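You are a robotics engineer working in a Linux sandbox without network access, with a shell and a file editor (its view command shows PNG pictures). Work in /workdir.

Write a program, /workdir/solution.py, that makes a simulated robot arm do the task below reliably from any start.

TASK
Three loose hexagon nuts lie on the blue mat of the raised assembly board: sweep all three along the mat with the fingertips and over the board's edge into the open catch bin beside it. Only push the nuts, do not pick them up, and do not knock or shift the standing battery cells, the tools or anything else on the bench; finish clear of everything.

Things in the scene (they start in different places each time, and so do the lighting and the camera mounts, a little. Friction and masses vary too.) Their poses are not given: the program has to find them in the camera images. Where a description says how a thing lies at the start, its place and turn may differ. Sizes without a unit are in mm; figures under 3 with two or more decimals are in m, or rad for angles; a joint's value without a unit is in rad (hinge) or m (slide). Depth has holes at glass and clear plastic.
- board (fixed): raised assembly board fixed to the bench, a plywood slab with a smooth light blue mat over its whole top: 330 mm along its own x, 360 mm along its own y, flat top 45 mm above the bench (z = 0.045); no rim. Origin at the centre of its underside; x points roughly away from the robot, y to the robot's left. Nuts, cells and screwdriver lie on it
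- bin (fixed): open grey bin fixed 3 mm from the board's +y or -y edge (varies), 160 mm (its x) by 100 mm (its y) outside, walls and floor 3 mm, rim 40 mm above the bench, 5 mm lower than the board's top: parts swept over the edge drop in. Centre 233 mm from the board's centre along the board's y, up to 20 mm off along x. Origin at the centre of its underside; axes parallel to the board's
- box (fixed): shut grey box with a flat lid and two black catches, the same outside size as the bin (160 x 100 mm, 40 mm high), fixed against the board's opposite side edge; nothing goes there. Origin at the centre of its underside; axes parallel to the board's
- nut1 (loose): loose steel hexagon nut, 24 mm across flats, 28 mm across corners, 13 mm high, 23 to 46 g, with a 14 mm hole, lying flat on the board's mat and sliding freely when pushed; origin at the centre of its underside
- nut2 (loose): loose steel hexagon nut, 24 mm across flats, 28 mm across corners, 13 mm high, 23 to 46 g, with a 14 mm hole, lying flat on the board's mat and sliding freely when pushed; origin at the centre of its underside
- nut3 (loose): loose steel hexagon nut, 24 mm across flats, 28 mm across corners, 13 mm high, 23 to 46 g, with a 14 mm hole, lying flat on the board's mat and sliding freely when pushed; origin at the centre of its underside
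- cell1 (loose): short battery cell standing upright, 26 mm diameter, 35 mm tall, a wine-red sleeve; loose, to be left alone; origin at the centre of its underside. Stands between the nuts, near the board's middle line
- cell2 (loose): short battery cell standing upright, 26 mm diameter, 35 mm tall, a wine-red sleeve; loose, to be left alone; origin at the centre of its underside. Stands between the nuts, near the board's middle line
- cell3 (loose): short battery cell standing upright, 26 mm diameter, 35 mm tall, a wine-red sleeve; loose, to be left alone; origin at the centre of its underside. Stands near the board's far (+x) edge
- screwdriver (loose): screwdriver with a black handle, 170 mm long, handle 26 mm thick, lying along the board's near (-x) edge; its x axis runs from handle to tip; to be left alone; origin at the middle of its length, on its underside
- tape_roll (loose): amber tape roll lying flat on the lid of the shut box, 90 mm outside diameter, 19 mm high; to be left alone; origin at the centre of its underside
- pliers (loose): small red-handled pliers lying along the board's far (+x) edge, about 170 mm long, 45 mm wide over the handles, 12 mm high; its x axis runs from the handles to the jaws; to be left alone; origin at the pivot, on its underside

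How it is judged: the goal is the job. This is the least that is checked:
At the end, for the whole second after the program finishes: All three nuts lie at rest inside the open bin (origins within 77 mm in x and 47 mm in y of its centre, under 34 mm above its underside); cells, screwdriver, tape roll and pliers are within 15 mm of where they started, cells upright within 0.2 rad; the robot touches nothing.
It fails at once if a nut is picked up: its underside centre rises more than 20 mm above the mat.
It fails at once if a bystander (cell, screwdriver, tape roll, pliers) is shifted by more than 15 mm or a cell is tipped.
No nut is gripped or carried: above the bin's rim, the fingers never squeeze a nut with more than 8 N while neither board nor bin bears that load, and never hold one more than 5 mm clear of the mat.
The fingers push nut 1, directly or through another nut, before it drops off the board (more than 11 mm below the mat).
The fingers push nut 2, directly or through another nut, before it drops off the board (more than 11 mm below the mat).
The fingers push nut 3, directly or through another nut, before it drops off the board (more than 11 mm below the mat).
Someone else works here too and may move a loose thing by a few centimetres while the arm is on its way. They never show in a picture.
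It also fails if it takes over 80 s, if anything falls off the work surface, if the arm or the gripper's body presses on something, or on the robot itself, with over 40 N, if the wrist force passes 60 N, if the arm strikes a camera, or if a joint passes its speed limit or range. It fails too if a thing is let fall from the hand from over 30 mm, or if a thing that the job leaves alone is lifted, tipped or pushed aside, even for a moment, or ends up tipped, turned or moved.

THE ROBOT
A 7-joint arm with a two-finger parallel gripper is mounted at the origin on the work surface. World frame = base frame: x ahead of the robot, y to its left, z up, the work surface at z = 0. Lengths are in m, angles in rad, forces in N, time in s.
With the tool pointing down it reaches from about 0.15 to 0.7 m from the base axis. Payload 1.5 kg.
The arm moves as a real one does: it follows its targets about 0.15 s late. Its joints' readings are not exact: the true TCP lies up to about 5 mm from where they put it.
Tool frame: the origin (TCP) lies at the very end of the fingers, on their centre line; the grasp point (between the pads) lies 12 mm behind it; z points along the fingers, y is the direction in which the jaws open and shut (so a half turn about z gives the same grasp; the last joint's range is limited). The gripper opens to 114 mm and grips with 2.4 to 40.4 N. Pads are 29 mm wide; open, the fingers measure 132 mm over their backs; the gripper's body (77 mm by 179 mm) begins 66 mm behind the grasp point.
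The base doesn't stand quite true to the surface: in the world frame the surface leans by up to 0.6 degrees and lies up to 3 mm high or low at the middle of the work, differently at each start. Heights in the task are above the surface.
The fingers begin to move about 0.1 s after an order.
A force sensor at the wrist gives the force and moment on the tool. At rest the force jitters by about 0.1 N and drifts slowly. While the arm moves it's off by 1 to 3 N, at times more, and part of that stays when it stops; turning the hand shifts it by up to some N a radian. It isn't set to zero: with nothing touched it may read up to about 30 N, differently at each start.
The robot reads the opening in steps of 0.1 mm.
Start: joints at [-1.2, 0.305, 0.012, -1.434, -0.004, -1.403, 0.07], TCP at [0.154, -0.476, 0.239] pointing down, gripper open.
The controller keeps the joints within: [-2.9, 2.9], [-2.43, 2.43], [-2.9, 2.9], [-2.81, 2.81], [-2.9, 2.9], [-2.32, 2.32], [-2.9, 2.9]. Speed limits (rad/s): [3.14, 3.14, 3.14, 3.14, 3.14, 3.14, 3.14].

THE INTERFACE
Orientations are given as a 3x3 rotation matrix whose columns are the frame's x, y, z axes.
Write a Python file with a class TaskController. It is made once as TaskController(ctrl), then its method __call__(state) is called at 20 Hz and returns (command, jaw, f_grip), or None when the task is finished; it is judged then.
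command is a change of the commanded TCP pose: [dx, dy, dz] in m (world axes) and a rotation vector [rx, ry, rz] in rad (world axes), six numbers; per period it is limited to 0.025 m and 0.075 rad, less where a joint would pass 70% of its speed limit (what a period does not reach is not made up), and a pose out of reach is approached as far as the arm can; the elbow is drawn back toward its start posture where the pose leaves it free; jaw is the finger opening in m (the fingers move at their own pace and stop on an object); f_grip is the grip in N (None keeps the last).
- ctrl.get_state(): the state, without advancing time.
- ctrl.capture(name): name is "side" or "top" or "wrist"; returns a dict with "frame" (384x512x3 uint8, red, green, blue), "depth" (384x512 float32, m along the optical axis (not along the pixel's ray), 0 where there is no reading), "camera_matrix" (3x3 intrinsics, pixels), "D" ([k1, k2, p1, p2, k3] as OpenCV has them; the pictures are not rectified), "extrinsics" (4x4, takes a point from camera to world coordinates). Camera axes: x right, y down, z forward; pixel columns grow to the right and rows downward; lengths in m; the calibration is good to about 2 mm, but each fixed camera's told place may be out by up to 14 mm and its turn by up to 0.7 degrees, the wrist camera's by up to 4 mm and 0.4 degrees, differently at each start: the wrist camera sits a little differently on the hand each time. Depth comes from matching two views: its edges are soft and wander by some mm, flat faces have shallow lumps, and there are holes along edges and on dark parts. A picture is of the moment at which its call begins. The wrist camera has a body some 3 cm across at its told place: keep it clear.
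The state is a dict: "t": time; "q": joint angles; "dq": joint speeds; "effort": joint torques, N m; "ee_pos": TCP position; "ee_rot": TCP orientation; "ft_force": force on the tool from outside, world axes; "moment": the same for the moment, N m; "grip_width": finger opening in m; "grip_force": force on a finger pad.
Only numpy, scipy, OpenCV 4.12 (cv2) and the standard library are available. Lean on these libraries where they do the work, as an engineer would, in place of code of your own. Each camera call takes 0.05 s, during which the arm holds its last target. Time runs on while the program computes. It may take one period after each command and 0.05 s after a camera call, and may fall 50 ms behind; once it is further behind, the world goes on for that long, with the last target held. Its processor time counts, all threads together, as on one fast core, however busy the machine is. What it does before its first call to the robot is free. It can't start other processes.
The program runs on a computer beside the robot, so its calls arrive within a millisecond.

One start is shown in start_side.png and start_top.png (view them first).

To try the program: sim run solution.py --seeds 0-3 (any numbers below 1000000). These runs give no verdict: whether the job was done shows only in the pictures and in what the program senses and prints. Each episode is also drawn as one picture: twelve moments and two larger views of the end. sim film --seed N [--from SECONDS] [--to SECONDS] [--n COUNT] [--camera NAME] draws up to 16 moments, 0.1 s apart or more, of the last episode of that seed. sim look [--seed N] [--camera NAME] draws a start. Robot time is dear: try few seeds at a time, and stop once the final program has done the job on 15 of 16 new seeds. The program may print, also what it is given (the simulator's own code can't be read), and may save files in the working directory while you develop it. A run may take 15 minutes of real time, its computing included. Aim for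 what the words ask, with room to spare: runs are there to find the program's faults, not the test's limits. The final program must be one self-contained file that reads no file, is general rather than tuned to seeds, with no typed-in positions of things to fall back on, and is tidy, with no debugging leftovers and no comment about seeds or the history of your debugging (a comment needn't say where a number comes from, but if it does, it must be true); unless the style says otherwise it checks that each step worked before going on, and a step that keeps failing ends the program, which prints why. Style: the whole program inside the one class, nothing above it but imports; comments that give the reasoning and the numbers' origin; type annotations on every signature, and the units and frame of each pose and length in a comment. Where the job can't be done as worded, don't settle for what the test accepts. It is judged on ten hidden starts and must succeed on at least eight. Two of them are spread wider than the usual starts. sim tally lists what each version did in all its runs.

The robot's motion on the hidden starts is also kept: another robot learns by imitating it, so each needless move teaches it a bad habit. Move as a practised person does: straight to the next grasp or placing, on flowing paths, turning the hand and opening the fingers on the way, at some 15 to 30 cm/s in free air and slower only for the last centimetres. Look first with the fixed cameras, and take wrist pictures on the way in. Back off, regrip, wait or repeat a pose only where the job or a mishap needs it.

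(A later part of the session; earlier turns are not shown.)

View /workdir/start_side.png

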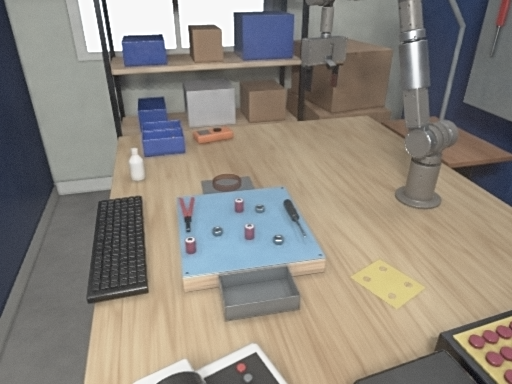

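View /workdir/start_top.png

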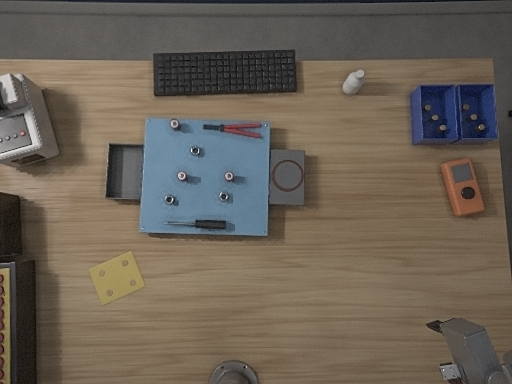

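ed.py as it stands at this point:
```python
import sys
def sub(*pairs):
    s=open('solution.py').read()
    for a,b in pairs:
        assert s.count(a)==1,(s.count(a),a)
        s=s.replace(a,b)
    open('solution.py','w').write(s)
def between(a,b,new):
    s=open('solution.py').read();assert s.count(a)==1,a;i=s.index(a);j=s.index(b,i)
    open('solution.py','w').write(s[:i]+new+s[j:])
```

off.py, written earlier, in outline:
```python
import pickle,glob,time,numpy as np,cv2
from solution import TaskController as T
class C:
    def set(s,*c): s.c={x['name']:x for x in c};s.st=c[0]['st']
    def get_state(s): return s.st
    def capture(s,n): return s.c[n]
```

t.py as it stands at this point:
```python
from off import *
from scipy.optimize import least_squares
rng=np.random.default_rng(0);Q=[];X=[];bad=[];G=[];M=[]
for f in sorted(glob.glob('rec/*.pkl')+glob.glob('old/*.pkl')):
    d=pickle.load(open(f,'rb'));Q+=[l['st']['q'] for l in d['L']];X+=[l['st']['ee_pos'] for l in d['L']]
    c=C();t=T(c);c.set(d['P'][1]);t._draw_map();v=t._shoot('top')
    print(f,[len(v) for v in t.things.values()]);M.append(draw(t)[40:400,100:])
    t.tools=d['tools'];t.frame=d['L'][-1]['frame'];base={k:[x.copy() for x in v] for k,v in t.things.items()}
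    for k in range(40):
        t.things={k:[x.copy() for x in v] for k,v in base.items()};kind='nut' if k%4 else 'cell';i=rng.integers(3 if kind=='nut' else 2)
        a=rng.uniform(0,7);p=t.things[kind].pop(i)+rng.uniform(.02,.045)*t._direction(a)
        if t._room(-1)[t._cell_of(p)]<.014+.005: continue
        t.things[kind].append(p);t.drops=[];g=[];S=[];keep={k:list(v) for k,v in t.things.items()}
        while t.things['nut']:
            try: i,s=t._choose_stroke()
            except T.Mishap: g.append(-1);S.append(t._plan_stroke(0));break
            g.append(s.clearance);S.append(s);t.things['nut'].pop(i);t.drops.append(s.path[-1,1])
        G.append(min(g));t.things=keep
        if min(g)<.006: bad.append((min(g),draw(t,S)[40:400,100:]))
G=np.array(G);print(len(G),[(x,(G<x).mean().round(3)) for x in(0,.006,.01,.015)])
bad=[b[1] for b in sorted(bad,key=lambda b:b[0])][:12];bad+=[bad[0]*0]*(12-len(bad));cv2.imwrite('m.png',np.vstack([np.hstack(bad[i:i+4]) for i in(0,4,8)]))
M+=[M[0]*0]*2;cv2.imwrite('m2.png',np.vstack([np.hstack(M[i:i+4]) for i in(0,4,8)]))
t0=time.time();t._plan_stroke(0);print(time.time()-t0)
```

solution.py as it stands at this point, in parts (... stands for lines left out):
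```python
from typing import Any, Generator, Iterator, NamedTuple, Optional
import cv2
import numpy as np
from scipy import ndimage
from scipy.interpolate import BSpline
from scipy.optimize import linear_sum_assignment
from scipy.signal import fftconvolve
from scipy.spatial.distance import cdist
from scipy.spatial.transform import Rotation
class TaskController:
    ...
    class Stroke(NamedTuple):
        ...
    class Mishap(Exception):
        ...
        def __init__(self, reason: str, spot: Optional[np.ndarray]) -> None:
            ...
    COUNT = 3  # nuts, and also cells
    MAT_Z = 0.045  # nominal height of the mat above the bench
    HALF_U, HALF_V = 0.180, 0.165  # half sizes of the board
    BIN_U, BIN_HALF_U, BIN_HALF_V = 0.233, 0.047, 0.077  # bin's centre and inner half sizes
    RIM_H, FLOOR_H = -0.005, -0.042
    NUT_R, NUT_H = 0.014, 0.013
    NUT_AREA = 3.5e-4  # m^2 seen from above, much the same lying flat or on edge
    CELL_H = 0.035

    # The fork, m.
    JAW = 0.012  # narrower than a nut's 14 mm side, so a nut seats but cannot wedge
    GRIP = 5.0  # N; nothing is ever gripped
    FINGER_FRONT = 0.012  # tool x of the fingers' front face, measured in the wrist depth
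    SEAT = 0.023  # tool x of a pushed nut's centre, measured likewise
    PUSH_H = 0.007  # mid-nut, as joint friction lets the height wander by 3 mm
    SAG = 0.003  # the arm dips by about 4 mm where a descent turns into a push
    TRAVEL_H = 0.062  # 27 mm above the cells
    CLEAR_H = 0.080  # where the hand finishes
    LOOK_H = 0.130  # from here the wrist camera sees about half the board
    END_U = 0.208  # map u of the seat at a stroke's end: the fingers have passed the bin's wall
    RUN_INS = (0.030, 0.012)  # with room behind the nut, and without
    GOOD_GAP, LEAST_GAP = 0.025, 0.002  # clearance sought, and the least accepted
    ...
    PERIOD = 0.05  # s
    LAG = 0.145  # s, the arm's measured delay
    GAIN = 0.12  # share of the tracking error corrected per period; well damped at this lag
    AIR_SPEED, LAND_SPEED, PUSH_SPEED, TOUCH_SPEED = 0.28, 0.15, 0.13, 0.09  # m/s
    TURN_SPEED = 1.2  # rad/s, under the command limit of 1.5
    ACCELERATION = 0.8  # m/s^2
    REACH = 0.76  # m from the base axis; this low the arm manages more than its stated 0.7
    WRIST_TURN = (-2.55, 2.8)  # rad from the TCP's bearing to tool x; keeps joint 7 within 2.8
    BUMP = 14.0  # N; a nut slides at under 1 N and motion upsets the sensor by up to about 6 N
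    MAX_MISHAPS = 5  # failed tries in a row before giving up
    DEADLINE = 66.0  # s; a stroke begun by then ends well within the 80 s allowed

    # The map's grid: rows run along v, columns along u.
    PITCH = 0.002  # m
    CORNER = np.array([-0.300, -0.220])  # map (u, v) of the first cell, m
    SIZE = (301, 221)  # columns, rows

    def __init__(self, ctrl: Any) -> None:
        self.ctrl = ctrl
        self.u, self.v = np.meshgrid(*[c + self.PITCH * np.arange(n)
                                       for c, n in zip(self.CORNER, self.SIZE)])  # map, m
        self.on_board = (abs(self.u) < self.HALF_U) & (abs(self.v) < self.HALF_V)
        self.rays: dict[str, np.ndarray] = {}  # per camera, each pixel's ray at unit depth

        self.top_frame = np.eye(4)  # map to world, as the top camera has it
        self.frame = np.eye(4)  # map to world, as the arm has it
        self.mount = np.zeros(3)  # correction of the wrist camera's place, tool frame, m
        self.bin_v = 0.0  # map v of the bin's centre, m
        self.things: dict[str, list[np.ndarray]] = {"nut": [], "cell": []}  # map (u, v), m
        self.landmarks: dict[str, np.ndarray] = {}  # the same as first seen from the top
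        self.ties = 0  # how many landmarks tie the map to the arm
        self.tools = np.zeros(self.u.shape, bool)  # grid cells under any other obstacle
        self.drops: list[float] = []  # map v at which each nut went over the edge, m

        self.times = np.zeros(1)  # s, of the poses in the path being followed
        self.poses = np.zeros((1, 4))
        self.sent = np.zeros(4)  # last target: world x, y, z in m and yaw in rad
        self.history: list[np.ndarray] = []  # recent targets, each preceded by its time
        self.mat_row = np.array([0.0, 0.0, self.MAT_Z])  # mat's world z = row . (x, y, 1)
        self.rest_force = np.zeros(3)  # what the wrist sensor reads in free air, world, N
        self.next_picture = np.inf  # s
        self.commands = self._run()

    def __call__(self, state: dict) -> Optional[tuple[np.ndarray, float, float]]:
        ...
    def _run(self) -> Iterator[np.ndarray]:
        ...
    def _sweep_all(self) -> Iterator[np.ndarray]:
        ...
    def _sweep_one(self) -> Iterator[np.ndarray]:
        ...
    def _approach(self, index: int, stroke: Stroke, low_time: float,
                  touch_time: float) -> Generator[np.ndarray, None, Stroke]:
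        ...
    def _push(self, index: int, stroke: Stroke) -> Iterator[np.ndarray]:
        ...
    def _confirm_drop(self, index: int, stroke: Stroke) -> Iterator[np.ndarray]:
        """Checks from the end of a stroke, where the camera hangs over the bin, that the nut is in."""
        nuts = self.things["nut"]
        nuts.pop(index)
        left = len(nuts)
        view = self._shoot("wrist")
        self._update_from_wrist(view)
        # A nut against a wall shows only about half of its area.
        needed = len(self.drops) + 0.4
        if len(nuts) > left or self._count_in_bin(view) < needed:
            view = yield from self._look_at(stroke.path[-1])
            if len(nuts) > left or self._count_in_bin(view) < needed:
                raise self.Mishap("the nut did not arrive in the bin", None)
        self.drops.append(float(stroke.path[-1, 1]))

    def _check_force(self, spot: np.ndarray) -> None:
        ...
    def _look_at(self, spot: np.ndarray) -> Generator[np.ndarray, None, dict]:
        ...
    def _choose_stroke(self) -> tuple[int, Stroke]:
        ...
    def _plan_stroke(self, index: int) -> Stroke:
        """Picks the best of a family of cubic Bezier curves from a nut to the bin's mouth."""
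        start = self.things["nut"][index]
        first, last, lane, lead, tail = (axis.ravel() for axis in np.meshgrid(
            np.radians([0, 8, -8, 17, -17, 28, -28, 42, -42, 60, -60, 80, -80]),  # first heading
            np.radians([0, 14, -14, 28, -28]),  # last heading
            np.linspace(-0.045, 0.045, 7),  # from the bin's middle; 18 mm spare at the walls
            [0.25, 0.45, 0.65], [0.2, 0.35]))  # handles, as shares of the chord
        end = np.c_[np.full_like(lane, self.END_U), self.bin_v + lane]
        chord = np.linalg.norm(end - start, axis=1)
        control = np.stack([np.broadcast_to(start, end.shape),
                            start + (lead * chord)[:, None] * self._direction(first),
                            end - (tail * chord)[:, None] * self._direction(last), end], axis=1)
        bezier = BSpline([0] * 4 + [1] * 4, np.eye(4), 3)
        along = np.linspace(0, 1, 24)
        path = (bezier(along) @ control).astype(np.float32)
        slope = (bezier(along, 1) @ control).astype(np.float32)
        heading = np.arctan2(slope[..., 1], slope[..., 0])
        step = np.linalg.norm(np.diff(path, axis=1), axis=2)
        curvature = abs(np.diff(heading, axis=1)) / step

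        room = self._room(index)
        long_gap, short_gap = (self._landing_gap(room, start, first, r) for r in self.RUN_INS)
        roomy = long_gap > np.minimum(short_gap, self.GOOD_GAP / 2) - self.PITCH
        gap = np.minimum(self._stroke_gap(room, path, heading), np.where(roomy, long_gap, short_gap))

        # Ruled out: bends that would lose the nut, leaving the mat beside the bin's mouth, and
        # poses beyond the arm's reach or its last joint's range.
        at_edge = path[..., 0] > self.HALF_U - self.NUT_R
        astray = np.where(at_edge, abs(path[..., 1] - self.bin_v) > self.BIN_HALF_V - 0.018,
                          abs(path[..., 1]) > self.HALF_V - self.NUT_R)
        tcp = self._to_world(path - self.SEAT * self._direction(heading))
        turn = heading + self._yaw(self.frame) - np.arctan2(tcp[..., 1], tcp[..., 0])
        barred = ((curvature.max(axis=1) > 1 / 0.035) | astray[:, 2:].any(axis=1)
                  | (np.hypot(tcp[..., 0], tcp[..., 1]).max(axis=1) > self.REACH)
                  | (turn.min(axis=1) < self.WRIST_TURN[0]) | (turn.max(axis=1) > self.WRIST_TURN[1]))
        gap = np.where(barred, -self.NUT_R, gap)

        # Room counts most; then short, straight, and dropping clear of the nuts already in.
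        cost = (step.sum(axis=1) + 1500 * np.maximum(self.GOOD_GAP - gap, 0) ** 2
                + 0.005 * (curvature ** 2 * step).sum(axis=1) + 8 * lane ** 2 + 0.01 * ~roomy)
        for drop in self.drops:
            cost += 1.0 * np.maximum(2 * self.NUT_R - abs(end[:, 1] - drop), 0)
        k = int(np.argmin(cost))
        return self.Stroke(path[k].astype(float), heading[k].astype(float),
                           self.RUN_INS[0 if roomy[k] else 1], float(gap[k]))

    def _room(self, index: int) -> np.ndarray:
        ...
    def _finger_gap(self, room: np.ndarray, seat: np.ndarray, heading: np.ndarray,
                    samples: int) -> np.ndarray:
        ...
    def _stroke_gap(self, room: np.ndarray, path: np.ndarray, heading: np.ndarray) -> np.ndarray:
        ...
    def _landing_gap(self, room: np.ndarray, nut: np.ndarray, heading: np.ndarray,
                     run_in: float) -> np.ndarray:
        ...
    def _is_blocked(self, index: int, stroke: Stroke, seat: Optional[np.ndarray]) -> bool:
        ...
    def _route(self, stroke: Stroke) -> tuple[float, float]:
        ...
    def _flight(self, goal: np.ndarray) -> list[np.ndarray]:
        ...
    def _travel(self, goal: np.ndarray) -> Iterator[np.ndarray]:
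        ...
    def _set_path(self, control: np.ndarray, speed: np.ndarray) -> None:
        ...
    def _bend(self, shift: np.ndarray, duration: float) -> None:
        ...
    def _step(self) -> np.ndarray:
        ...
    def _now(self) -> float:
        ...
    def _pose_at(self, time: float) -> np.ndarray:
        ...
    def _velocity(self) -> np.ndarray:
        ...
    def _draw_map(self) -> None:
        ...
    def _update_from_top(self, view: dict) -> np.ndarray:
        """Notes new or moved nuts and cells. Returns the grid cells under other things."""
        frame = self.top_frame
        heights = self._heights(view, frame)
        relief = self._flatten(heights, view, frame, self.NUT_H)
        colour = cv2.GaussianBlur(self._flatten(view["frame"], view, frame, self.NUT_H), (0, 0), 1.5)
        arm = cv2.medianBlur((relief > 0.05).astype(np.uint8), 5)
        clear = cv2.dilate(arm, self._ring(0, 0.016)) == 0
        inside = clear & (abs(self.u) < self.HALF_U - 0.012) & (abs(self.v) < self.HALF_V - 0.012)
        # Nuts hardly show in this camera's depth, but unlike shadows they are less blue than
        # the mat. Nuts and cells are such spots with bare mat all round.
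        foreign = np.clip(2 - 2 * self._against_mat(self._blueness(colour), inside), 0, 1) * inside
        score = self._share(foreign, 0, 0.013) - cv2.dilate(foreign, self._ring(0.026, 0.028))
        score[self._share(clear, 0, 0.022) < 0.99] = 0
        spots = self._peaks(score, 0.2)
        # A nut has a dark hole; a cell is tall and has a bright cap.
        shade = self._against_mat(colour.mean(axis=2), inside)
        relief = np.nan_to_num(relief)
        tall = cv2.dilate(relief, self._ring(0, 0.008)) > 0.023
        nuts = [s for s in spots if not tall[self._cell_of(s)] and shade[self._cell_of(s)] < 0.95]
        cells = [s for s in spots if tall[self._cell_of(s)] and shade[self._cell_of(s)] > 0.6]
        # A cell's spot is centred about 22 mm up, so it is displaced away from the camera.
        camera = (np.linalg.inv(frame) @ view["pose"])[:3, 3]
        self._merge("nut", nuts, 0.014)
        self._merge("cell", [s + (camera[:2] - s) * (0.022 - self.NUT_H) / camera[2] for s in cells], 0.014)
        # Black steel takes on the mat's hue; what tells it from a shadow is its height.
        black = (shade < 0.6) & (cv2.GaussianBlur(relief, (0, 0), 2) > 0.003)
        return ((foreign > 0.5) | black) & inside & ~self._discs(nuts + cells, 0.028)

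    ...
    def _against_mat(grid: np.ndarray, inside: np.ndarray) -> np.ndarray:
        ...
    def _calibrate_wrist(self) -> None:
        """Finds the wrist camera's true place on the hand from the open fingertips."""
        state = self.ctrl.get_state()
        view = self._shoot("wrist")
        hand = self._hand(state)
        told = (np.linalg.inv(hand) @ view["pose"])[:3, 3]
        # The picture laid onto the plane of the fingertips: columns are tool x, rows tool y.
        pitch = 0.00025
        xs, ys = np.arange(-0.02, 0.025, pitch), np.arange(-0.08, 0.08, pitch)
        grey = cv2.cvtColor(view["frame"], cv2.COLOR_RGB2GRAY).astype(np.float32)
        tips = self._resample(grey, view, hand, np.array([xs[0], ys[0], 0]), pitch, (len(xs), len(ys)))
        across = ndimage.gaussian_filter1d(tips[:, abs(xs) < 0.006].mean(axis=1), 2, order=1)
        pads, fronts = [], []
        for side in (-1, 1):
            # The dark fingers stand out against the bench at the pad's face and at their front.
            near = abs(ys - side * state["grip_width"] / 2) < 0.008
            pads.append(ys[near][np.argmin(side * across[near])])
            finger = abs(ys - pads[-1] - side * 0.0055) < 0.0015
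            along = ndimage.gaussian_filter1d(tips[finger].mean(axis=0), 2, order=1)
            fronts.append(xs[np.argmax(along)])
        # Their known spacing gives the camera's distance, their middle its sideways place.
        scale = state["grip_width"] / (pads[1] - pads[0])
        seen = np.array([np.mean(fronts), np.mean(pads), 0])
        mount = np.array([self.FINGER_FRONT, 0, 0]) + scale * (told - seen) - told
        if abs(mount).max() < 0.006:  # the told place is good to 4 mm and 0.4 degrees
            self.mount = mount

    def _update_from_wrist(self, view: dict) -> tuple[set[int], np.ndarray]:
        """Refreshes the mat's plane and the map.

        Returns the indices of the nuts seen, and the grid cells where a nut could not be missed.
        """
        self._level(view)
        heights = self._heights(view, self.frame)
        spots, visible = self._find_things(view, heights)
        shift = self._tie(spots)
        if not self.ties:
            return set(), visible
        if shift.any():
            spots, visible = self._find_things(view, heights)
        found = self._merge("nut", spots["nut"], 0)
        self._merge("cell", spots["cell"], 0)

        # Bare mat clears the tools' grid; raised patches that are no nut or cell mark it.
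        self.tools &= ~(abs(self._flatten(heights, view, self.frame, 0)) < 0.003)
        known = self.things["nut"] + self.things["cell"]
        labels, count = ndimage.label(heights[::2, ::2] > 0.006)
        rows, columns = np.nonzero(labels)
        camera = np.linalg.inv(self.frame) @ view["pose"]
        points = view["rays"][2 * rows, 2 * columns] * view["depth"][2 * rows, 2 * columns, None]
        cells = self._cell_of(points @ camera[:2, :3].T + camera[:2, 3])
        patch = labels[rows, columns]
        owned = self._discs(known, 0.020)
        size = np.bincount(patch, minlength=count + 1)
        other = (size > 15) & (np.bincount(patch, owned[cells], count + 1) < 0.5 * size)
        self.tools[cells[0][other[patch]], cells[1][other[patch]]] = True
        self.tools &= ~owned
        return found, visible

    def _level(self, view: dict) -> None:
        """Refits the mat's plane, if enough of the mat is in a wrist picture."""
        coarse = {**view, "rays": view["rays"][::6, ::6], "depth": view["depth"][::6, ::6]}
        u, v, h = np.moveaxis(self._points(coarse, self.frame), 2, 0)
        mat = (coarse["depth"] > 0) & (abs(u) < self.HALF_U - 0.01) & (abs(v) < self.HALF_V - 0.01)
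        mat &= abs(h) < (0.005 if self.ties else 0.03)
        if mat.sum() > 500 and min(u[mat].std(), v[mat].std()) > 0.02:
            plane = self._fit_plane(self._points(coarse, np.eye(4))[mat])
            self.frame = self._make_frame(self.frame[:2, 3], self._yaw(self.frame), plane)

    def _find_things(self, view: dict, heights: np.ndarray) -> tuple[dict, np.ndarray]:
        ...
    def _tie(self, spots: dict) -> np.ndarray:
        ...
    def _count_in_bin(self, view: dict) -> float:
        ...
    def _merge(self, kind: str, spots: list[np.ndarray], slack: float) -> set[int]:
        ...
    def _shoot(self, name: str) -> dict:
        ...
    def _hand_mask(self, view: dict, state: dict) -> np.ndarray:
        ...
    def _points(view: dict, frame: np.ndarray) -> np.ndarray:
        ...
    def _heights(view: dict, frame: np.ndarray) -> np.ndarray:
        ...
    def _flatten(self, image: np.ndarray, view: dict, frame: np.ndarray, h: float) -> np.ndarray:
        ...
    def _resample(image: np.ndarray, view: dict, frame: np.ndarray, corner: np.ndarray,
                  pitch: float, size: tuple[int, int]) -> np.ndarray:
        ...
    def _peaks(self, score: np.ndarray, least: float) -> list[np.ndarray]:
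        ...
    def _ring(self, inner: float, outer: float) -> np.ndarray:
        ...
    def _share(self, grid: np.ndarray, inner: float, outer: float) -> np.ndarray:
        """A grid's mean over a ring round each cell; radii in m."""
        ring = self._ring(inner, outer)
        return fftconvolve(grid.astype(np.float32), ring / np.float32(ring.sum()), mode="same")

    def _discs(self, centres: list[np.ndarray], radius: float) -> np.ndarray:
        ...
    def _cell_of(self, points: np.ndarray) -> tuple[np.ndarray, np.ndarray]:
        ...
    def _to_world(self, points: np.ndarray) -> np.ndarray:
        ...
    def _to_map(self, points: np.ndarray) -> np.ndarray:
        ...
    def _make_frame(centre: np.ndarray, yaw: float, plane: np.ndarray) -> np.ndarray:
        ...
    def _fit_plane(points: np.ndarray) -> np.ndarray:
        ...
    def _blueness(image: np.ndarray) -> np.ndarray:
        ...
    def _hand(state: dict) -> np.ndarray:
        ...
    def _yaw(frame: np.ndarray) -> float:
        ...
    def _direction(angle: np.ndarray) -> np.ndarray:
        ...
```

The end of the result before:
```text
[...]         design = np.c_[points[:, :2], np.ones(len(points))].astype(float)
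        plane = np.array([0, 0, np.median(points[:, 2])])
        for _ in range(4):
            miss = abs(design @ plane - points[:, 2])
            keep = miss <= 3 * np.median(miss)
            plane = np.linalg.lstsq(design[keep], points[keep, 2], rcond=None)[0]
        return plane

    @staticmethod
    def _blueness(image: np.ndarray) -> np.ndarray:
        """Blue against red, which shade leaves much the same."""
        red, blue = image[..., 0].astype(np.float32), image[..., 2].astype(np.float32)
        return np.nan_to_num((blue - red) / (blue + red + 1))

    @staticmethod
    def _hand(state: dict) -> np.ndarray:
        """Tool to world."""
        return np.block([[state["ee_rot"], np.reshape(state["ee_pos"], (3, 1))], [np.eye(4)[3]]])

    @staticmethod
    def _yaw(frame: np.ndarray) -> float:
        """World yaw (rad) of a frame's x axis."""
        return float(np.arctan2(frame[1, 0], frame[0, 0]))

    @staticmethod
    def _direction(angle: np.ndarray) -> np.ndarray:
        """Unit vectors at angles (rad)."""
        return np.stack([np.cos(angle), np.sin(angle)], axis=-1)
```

```bash
cd /workdir; python3 - <<'E'
from ed import *
sub(("np.radians([0, 14, -14, 28, -28]),","np.radians([0, 14, -14, 28, -28, 45, -45]),"),
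("+ 8 * lane ** 2 + 0.01 * ~roomy)","+ 0.02 * last ** 2\n                + 8 * lane ** 2 + 0.01 * ~roomy)"),
("# Room counts most; then short, straight, and dropping clear of the nuts already in.","# Room counts most; then short, straight, square to the bin and clear of the nuts in it."),
("(0.005 if self.ties else 0.03)","(0.01 if self.ties else 0.03)"),
("abs(mount).max() < 0.006","abs(mount).max() < 0.007"),
("# A nut against a wall shows only about half of its area.","# A nut against a wall or on another one shows only part of its area."),
("mid-nut, as joint friction lets the height wander by 3 mm","mid-nut, as the arm's height wanders by about 3 mm on the move"),
("of the first cell, m","of the first square, m"),("A grid's mean over a ring round each cell","A grid's mean over a ring round each square"),
('"""Checks from the end of a stroke, where the camera hangs over the bin, that the nut is in."""','"""Checks that the nut is in; a stroke ends with the wrist camera over the bin."""'),
("""        self._merge("cell", [s + (camera[:2] - s) * (0.022 - self.NUT_H) / camera[2] for s in cells], 0.014)
""","""        self._merge("cell", cells, 0.014)
"""),
("""        self._merge("nut", nuts, 0.014)
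""","""        cells = [s + (camera[:2] - s) * (0.022 - self.NUT_H) / camera[2] for s in cells]
        # Wrist pictures are the more exact, so only a clear move overrides what is known.
        self._merge("nut", nuts, 0.014)
"""),
("        cells = self._cell_of(points @","        squares = self._cell_of(points @"),("owned[cells]","owned[squares]"),
("self.tools[cells[0][other[patch]], cells[1][other[patch]]]","self.tools[squares[0][other[patch]], squares[1][other[patch]]]"),
("        self.poses = np.zeros((1, 4))\n","        self.poses = np.zeros((1, 4))  # as defined above\n"))
s=open('solution.py').read().replace('_cell_of','_square_of').replace('grid cells','grid squares');open('solution.py','w').write(s)
E
sed -i 's/_cell_of/_square_of/g' t.py devA.py off.py; sed -i "s#glob.glob('old/\*.pkl')#glob.glob('old/*.pkl')#" t.py; OMP_NUM_THREADS=1 python3 t.py | tail -2; sed -n 262,530p solution.py
tail -n 26 devA.py > /dev/null; python3 - <<'E'
s=open('/workdir/mk.sh').read()
s=s.replace("pickle.dump(dict(L=s.L,P=s.P,","pickle.dump(dict(L=s.L,P=s.P[:2]+s.P[-2:],");open('/workdir/mk.sh','w').write(s)
a=open('/workdir/devA.py').read();open('/workdir/tailA','w').write('\n'+a[a.index('_C=TaskController'):])
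E
sh mk.sh; cat dev.py tailA > devA.py; sim run devA.py --seeds 21,25,26 2>&1| grep -v "printed\|drawn"
```

```text
380 [(0, np.float64(0.005)), (0.006, np.float64(0.042)), (0.01, np.float64(0.116)), (0.015, np.float64(0.218))]
0.021346569061279297
        strokes = {}
        for index in np.argsort([-nut[0] for nut in nuts]).tolist():
            strokes[index] = self._plan_stroke(index)
            if strokes[index].clearance > self.GOOD_GAP / 2:
                break
        index = list(strokes)[np.argmax([stroke.clearance for stroke in strokes.values()])]
        if strokes[index].clearance < self.LEAST_GAP:
            raise self.Mishap("no nut has a clear way to the bin", nuts[index])
        return index, strokes[index]

    def _plan_stroke(self, index: int) -> Stroke:
        """Picks the best of a family of cubic Bezier curves from a nut to the bin's mouth."""
        start = self.things["nut"][index]
        first, last, lane, lead, tail = (axis.ravel() for axis in np.meshgrid(
            np.radians([0, 8, -8, 17, -17, 28, -28, 42, -42, 60, -60, 80, -80]),  # first heading
            np.radians([0, 14, -14, 28, -28, 45, -45]),  # last heading
            np.linspace(-0.045, 0.045, 7),  # from the bin's middle; 18 mm spare at the walls
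            [0.25, 0.45, 0.65], [0.2, 0.35]))  # handles, as shares of the chord
        end = np.c_[np.full_like(lane, self.END_U), self.bin_v + lane]
        chord = np.linalg.norm(end - start, axis=1)
        control = np.stack([np.broadcast_to(start, end.shape),
                            start + (lead * chord)[:, None] * self._direction(first),
                            end - (tail * chord)[:, None] * self._direction(last), end], axis=1)
        bezier = BSpline([0] * 4 + [1] * 4, np.eye(4), 3)
        along = np.linspace(0, 1, 24)
        path = (bezier(along) @ control).astype(np.float32)
        slope = (bezier(along, 1) @ control).astype(np.float32)
        heading = np.arctan2(slope[..., 1], slope[..., 0])
        step = np.linalg.norm(np.diff(path, axis=1), axis=2)
        curvature = abs(np.diff(heading, axis=1)) / step

        room = self._room(index)
        long_gap, short_gap = (self._landing_gap(room, start, first, r) for r in self.RUN_INS)
        roomy = long_gap > np.minimum(short_gap, self.GOOD_GAP / 2) - self.PITCH
        gap = np.minimum(self._stroke_gap(room, path, heading), np.where(roomy, long_gap, short_gap))

        # Ruled out: bends that would lose the nut, leaving the mat beside the bin's mouth, and
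        # poses beyond the arm's reach or its last joint's range.
        at_edge = path[..., 0] > self.HALF_U - self.NUT_R
        astray = np.where(at_edge, abs(path[..., 1] - self.bin_v) > self.BIN_HALF_V - 0.018,
                          abs(path[..., 1]) > self.HALF_V - self.NUT_R)
        tcp = self._to_world(path - self.SEAT * self._direction(heading))
        turn = heading + self._yaw(self.frame) - np.arctan2(tcp[..., 1], tcp[..., 0])
        barred = ((curvature.max(axis=1) > 1 / 0.035) | astray[:, 2:].any(axis=1)
                  | (np.hypot(tcp[..., 0], tcp[..., 1]).max(axis=1) > self.REACH)
                  | (turn.min(axis=1) < self.WRIST_TURN[0]) | (turn.max(axis=1) > self.WRIST_TURN[1]))
        gap = np.where(barred, -self.NUT_R, gap)

        # Room counts most; then short, straight, square to the bin and clear of the nuts in it.
        cost = (step.sum(axis=1) + 1500 * np.maximum(self.GOOD_GAP - gap, 0) ** 2
                + 0.005 * (curvature ** 2 * step).sum(axis=1) + 0.02 * last ** 2
                + 8 * lane ** 2 + 0.01 * ~roomy)
        for drop in self.drops:
            cost += 1.0 * np.maximum(2 * self.NUT_R - abs(end[:, 1] - drop), 0)
        k = int(np.argmin(cost))
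        return self.Stroke(path[k].astype(float), heading[k].astype(float),
                           self.RUN_INS[0 if roomy[k] else 1], float(gap[k]))

    def _room(self, index: int) -> np.ndarray:
        """Grid of the distance (m) to the nearest thing other than the given nut."""
        others = self.things["cell"] + [n for i, n in enumerate(self.things["nut"]) if i != index]
        taken = self.tools | self._discs(others, self.NUT_R)
        return self.PITCH * cv2.distanceTransform((~taken).astype(np.uint8), cv2.DIST_L2, 5)

    def _finger_gap(self, room: np.ndarray, seat: np.ndarray, heading: np.ndarray,
                    samples: int) -> np.ndarray:
        """Gap (m) round the fingers for a seat (map, m) and heading, from samples per side."""
        # Up to a cell's height the fork measures 29 mm along the push and 36 mm across.
        ahead = self._direction(heading)
        left = ahead[..., ::-1] * np.float32([-1, 1])
        shares = np.linspace(-0.5, 0.5, samples).tolist()
        return np.min([room[self._square_of(seat + (0.029 * x - self.SEAT) * ahead + 0.036 * y * left)]
                       for x in shares for y in shares], axis=0)

    def _stroke_gap(self, room: np.ndarray, path: np.ndarray, heading: np.ndarray) -> np.ndarray:
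        """Least gap (m) round nut and fingers along each path (map frame)."""
        nut = room[self._square_of(path)] - self.NUT_R
        # A nut that starts close to something need only not get closer.
        nut = np.where(nut >= nut[..., :1], np.maximum(nut, self.GOOD_GAP), nut)
        # The fork's corners are enough here, as they sweep out its sides.
        return np.minimum(nut, self._finger_gap(room, path, heading, 2)).min(axis=-1)

    def _landing_gap(self, room: np.ndarray, nut: np.ndarray, heading: np.ndarray,
                     run_in: float) -> np.ndarray:
        """Gap (m) round the fingers where they come down behind a nut (map frame)."""
        return self._finger_gap(room, nut - run_in * self._direction(heading), heading, 4)

    def _is_blocked(self, index: int, stroke: Stroke, seat: Optional[np.ndarray]) -> bool:
        """Whether the rest of a stroke has lost its room; seat (map, m) is given once pushing."""
        room = self._room(index)
        done = 0 if seat is None else int(np.argmin(np.linalg.norm(stroke.path - seat, axis=1)))
        gap = self._stroke_gap(room, stroke.path[done:], stroke.heading[done:])
        if seat is None:
            gap = min(gap, self._landing_gap(room, stroke.path[0], stroke.heading[0], stroke.run_in))
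        return bool(gap < min(0.006, stroke.clearance - 0.004, stroke.clearance / 2))

    # ------------------------------------------------------------------ motion

    def _route(self, stroke: Stroke) -> tuple[float, float]:
        """Sets one flowing path: over the cells, down behind the nut and through the stroke.

        Returns the times (s) at which the target is nearly down and at which it meets the nut.
        """
        yaw = stroke.heading + self._yaw(self.frame)
        tcp = self._to_world(stroke.path) - self.SEAT * self._direction(yaw)
        gone = np.linalg.norm(stroke.path - stroke.path[0], axis=1)
        push = np.c_[tcp, self.PUSH_H + np.interp(gone, [0.01, 0.06], [self.SAG, 0]), yaw]
        landing = push[0] - np.r_[stroke.run_in * self._direction(yaw[0]), 0, 0]
        # The first approach comes in high, for a wide view that ties the map to the arm.
        above = np.r_[landing[:2], self.TRAVEL_H if self.ties else self.LOOK_H, landing[3]]
        flight = self._flight(above)
        if not self.ties:
            flight.append(np.r_[landing[:2], self.TRAVEL_H, landing[3]])
        speed = np.r_[[self.AIR_SPEED] * (len(flight) - 1), self.LAND_SPEED, self.PUSH_SPEED,
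                      self.TOUCH_SPEED, [self.PUSH_SPEED] * (len(push) - 1)]
        self._set_path(np.vstack([flight, landing, push]), speed)
        low = np.flatnonzero(self.poses[:, 2] > 0.02)[-1]
        touch = low + np.argmin(np.linalg.norm(self.poses[low:, :2] - tcp[0], axis=1))
        return float(self.times[low]), float(self.times[touch])

    def _flight(self, goal: np.ndarray) -> list[np.ndarray]:
        """Control poses from the present target, over everything on the mat, to a goal pose."""
        pose, velocity = self._pose_at(self._now()), self._velocity()
        control = [pose]
        speed, safe_h = np.linalg.norm(velocity[:3]), self.TRAVEL_H - 0.01
        if pose[2] < safe_h:
            # Down among the things on the mat, the only safe way is up.
            pose = np.r_[pose[:2], self.TRAVEL_H, pose[3]]
            control.append(pose)
        elif speed > 0.02:
            # Twice the braking distance, since the curve turns well short of a control point.
            pose = pose + velocity * speed / self.ACCELERATION
            pose[2] = max(pose[2], safe_h)
            control.append(pose)
        # Extra points keep the rounding of the corners within 5 cm of them on a long flight.
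        span = np.linalg.norm(goal[:2] - pose[:2])
        if span > 0.2:
            control += [pose + share * (goal - pose) for share in (0.1 / span, 1 - 0.1 / span)]
        return control + [goal]

    def _travel(self, goal: np.ndarray) -> Iterator[np.ndarray]:
        """Moves through free air to a pose and lets the arm arrive."""
        self.next_picture = np.inf
        control = np.array(self._flight(goal))
        self._set_path(control, np.full(len(control), self.AIR_SPEED))
        while self._now() < self.times[-1] + self.LAG:
            yield self._step()

    def _set_path(self, control: np.ndarray, speed: np.ndarray) -> None:
        """Times a quadratic B-spline over control poses, each with its speed limit (m/s)."""
        scale = np.array([1, 1, 1, 0.1])  # a radian of yaw counts as 0.1 m of path
        points = np.c_[control * scale, speed]
        if len(points) < 3:
            points = np.linspace(points[0], points[-1], 3)
        spans = len(points) - 2
        knots = np.r_[0, 0, np.arange(spans + 1), spans, spans]
        dense = BSpline(knots, points, 2)(np.linspace(0, spans, 40 * spans))
        arc = np.r_[0, np.cumsum(np.linalg.norm(np.diff(dense[:, :4], axis=0), axis=1) + 1e-9)]
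        even = np.linspace(0, arc[-1], int(arc[-1] / 0.001) + 4)
        dense = np.column_stack([np.interp(even, arc, column) for column in dense.T])
        tangent = np.gradient(dense[:, :4], even, axis=0)
        bend = ndimage.gaussian_filter1d(np.gradient(tangent, even, axis=0), 3, axis=0)
        square = np.min([(dense[:, 4] / (np.linalg.norm(tangent[:, :3], axis=1) + 1e-6)) ** 2,
                         (self.TURN_SPEED * scale[3] / (abs(tangent[:, 3]) + 1e-6)) ** 2,
                         self.ACCELERATION / (np.linalg.norm(bend, axis=1) + 1e-6)], axis=0)
        square[0], square[-1] = np.sum((self._velocity() * scale) ** 2), 0
        # Speed squared may change by 2 a per metre, going forwards and going backwards.
        ramp = 2 * self.ACCELERATION * even
        square = np.minimum.accumulate(square - ramp) + ramp
        square = np.minimum.accumulate((square + ramp)[::-1])[::-1] - ramp
        pace = np.sqrt(np.maximum(square, 1e-6))
        self.times = self._now() + np.r_[0, np.cumsum(2 * np.diff(even) / (pace[1:] + pace[:-1]))]
        self.poses = dense[:, :4] / scale

    def _bend(self, shift: np.ndarray, duration: float) -> None:
        """Eases a shift (world x, y, m) into the rest of the path over a duration (s)."""
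        share = np.clip((self.times - self._now()) / duration, 0, 1)
        self.poses[:, :2] += np.outer(share ** 2 * (3 - 2 * share), shift)

    def _step(self) -> np.ndarray:
        """The command that follows the path for one period."""
        state = self.ctrl.get_state()
        now = state["t"]
        # Leading by half a period before a picture spreads its pause evenly on both sides.
        lead = 1.5 if now + self.PERIOD >= self.next_picture else 1.0
        target = self._pose_at(now + lead * self.PERIOD)
        if target[2] > self.CELL_H + 0.01:
            self.rest_force += 0.3 * (state["ft_force"] - self.rest_force)
        if self.ties:
            h_row = np.linalg.inv(self.frame)[2]
            self.mat_row += 0.3 * (-h_row[[0, 1, 3]] / h_row[2] - self.mat_row)
        target[2] += self.mat_row @ np.r_[target[:2], 1]

        # The arm should now be where it was sent one lag ago; what is missing is fed back.
        past = np.array(self.history)
        due = np.array([np.interp(now - self.LAG, past[:, 0], column) for column in past[:, 1:].T])
        upright = Rotation.from_euler("xz", [np.pi, due[3]])
        error = np.r_[due[:3] - state["ee_pos"],
                      (upright * Rotation.from_matrix(state["ee_rot"]).inv()).as_rotvec()]
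        move = target - self.sent
        # Stay inside the command limits (0.025 m, 0.075 rad); the rest follows next period.
        move /= max(1.0, np.linalg.norm(move[:3]) / 0.024, abs(move[3]) / 0.072)
        self.history = self.history[-12:] + [np.r_[now + 1e-6, self.sent],
                                             np.r_[now + self.PERIOD, self.sent + move]]
        self.sent = self.sent + move
        return np.r_[move[:3], 0, 0, move[3]] + self.GAIN * error

    def _now(self) -> float:
        """The time, s."""
        return self.ctrl.get_state()["t"]

    def _pose_at(self, time: float) -> np.ndarray:
        """The path's pose at a time (s)."""
        return np.array([np.interp(time, self.times, column) for column in self.poses.T])

    def _velocity(self) -> np.ndarray:
        """The present rate of change of the path's pose, m/s and rad/s."""
        now = self._now()
        return (self._pose_at(now + 0.01) - self._pose_at(now)) / 0.01

    # ------------------------------------------------------------------ top camera

    def _draw_map(self) -> None:
        """Finds the board, the bin and what lies on the mat."""
        view = self._shoot("top")
        points = self._points(view, np.eye(4))
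        blue = self._blueness(view["frame"])
        valid = view["depth"] > 0
        bench = self._fit_plane(points[::6, ::6][(valid & (abs(points[..., 2]) < 0.03))[::6, ::6]])
        height = points[..., 2] - points[..., :2] @ bench[:2] - bench[2]
        raised = cv2.medianBlur((valid & (abs(height - self.MAT_Z) < 0.012)).astype(np.uint8), 5)
        # The board is the broadest thing at its height. Sampling its colour there makes the
        # threshold follow the light: the grey bin and box are about 0.19 less blue than the mat.
        raised = ndimage.binary_fill_holes(raised).astype(np.uint8)
        inset = cv2.distanceTransform(raised, cv2.DIST_L2, 3)
        core = inset > 0.6 * inset.max()
        if not core.any():
            raise RuntimeError("the board cannot be seen")
        labels, _ = ndimage.label((blue > np.median(blue[core]) - 0.09)
                                  & ndimage.binary_dilation(raised, iterations=4))
        mat = labels == np.bincount(labels[core]).argmax()
        plane = self._fit_plane(points[mat & valid][::4])

        # The outline comes from colour, whose edges do not wander as those of depth do.
        camera = view["pose"][:3, 3]
        rays = view["rays"][mat] @ view["pose"][:3, :3].T
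        normal = np.r_[-plane[:2], 1]
        outline = camera + rays * ((plane[2] - normal @ camera) / (rays @ normal))[:, None]
        centre, sides, degrees = cv2.minAreaRect(outline[:, :2].astype(np.float32))
        if not np.allclose(sorted(sides), [2 * self.HALF_V, 2 * self.HALF_U], atol=0.025):
            raise RuntimeError("the blue patch in view is not the board's size")
        yaw = np.radians((degrees + 45) % 90 - 45)  # the board's x points away from the robot

        # Of the two grey things beside the board, the bin is the one that is low inside.
        mouth = (abs(self.u - self.BIN_U) < 0.03) & (abs(self.v) < 0.045)
        frames = [self._make_frame(np.array(centre), yaw + side * np.pi / 2, plane) for side in (1, -1)]
        reliefs = [self._flatten(self._heights(view, f), view, f, self.RIM_H) for f in frames]
        levels = [np.nanmedian(relief[mouth]) for relief in reliefs]
        side = int(np.argmin(levels))
        if not levels[side] < levels[1 - side] - 0.015:
            raise RuntimeError("the open bin cannot be told from the shut box")
        self.top_frame, self.frame = frames[side], frames[side].copy()
        # Its two end walls show as ridges, 157 mm apart.
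        band = np.nan_to_num(reliefs[side][:, mouth.any(axis=0)], nan=self.FLOOR_H)
        ridge = ndimage.gaussian_filter1d(band.mean(axis=1), 1.5)
        offsets = np.arange(-0.035, 0.035, 0.001)
        walls = sum(np.interp(offsets + wall, self.v[:, 0], ridge) for wall in (-0.0785, 0.0785))
        self.bin_v = float(offsets[np.argmax(walls)])

seed 21: ran (17.37 s, 0.23 s of it while the program computed)
  peaks (forces smoothed over 0.04 s; joint_speed as a share of its limit): {'wrist_N': 2.15, 'joint_speed': 0.31}
    lie [0.098 0.075] [0.006 0.029] 0.085
    lie [-0.057  0.075] [-0.028 -0.009] 0.074
    lie [-0.011 -0.072] [ 0.02  -0.018] 0.079
    Planning again at 3.6 s: the nut has been moved.
    Planning again at 8.7 s: the nut has been moved.
    Planning again at 13.2 s: the nut has been moved.
    Done: all three nuts were swept into the bin.
    rec/4258106.pkl mount [-0.0025 -0.0005  0.0015] bin_v -0.003 tie [-0.013 -0.01  -0.013]
seed 25: ran (17.61 s, 0.11 s of it while the program computed)
  peaks (forces smoothed over 0.04 s; joint_speed as a share of its limit): {'wrist_N': 2.12, 'joint_speed': 0.36}
    lie [-0.035  0.059] [ 0.019 -0.027] 0.125
    lie [-0.064 -0.061] [0.026 0.016] 0.098
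    lie [ 0.092 -0.059] [-0.029  0.016] 0.092
    Planning again at 2.7 s: the nut has been moved.
    Planning again at 6.4 s: something is in the way.
    Planning again at 7.3 s: the nut has been moved.
    Done: all three nuts were swept into the bin.
    rec/3979097.pkl mount [0.0003 0.0024 0.0008] bin_v -0.017 tie [0.01  0.005 0.012]
seed 26: ran (16.68 s, 0.08 s of it while the program computed)
  peaks (forces smoothed over 0.04 s; joint_speed as a share of its limit): {'wrist_N': 2.2, 'joint_speed': 0.28}
    lie [ 0.045 -0.077] [-0.029  0.01 ] 0.117
    lie [0.066 0.059] [ 0.02  -0.019] 0.136
    lie [-0.09   0.067] [0.021 0.018] 0.085
    Planning again at 3.0 s: the nut has been moved.
    Planning again at 6.7 s: the nut has been moved.
    Planning again at 10.9 s: something is in the way.
    Planning again at 11.0 s: the nut has been moved.
    Done: all three nuts were swept into the bin.
    rec/4146314.pkl mount [0.0019 0.0007 0.0015] bin_v -0.01 tie [ 0.014 -0.004  0.006]
3 run
```

```bash
cd /workdir; python3 - <<'E'
from ed import *
sub(("""        taken = self.tools | self._discs(others, self.NUT_R)
""","""        # The tape roll gives no depth reading, so the whole side with the shut box is kept clear.
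        taken = self.tools | self._discs(others, self.NUT_R) | (self.u < -self.HALF_U - 0.003)
"""),
("""        gap = np.minimum(self._stroke_gap(room, path, heading), np.where(roomy, long_gap, short_gap))
""","""        landing_gap = np.where(roomy, long_gap, short_gap)
"""),
("""        gap = np.where(barred, -self.NUT_R, gap)
""","""        gap = np.where(barred, -self.NUT_R, self._stroke_gap(room, path, heading))
"""),
("""        # Room counts most; then short, straight, square to the bin and clear of the nuts in it.
        cost = (step.sum(axis=1) + 1500 * np.maximum(self.GOOD_GAP - gap, 0) ** 2
                + 0.005 * (curvature ** 2 * step).sum(axis=1) + 0.02 * last ** 2
                + 8 * lane ** 2 + 0.01 * ~roomy)
""","""        # Room counts most, though half as much will do for coming straight down; then short,
        # straight, square to the bin and clear of the nuts in it.
        lack = np.maximum(self.GOOD_GAP - np.minimum(gap, 2 * landing_gap), 0)
        cost = (1500 * lack ** 2 + step.sum(axis=1) + 0.005 * (curvature ** 2 * step).sum(axis=1)
                + 0.02 * last ** 2 + 8 * lane ** 2 + 0.01 * ~roomy)
"""),
("float(gap[k]))","float(min(gap[k], landing_gap[k])))"),
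("if strokes[index].clearance > self.GOOD_GAP / 2:","if strokes[index].clearance > 0.01:"))
E
OMP_NUM_THREADS=1 python3 t.py | tail -2
cat > t3.py <<'E'
from off import *
M=[]
for f in sorted(glob.glob('old/*.pkl')):
    d=pickle.load(open(f,'rb'));c=C();t=T(c);c.set(d['P'][1]);t._draw_map();S=[];keep=list(t.things['nut'])
    while t.things['nut']:
        i,s=t._choose_stroke();S.append(s);t.things['nut'].pop(i);t.drops.append(s.path[-1,1])
    t.things['nut']=keep;print([(s.run_in,round(s.clearance,3)) for s in S]);M.append(draw(t,S)[40:400,100:])
M+=[M[0]*0]*2;cv2.imwrite('m2.png',np.vstack([np.hstack(M[i:i+4]) for i in(0,4,8)]))
E
python3 t3.py
```

View /workdir/m2.png

```text
496 [(0, np.float64(0.006)), (0.006, np.float64(0.042)), (0.01, np.float64(0.125)), (0.015, np.float64(0.385))]
0.022589921951293945
[(0.03, 0.024), (0.03, 0.024), (0.03, 0.025)]
[(0.03, 0.028), (0.03, 0.026), (0.03, 0.026)]
[(0.03, 0.018), (0.03, 0.022), (0.03, 0.024)]
[(0.03, 0.024), (0.03, 0.025), (0.03, 0.016)]
[(0.03, 0.032), (0.03, 0.035), (0.03, 0.026)]
[(0.03, 0.034), (0.03, 0.02), (0.03, 0.026)]
[(0.03, 0.017), (0.03, 0.026), (0.03, 0.026)]
[(0.03, 0.02), (0.03, 0.025), (0.03, 0.02)]
[(0.03, 0.014), (0.03, 0.024), (0.03, 0.026)]
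[(0.03, 0.024), (0.03, 0.028), (0.03, 0.026)]
```

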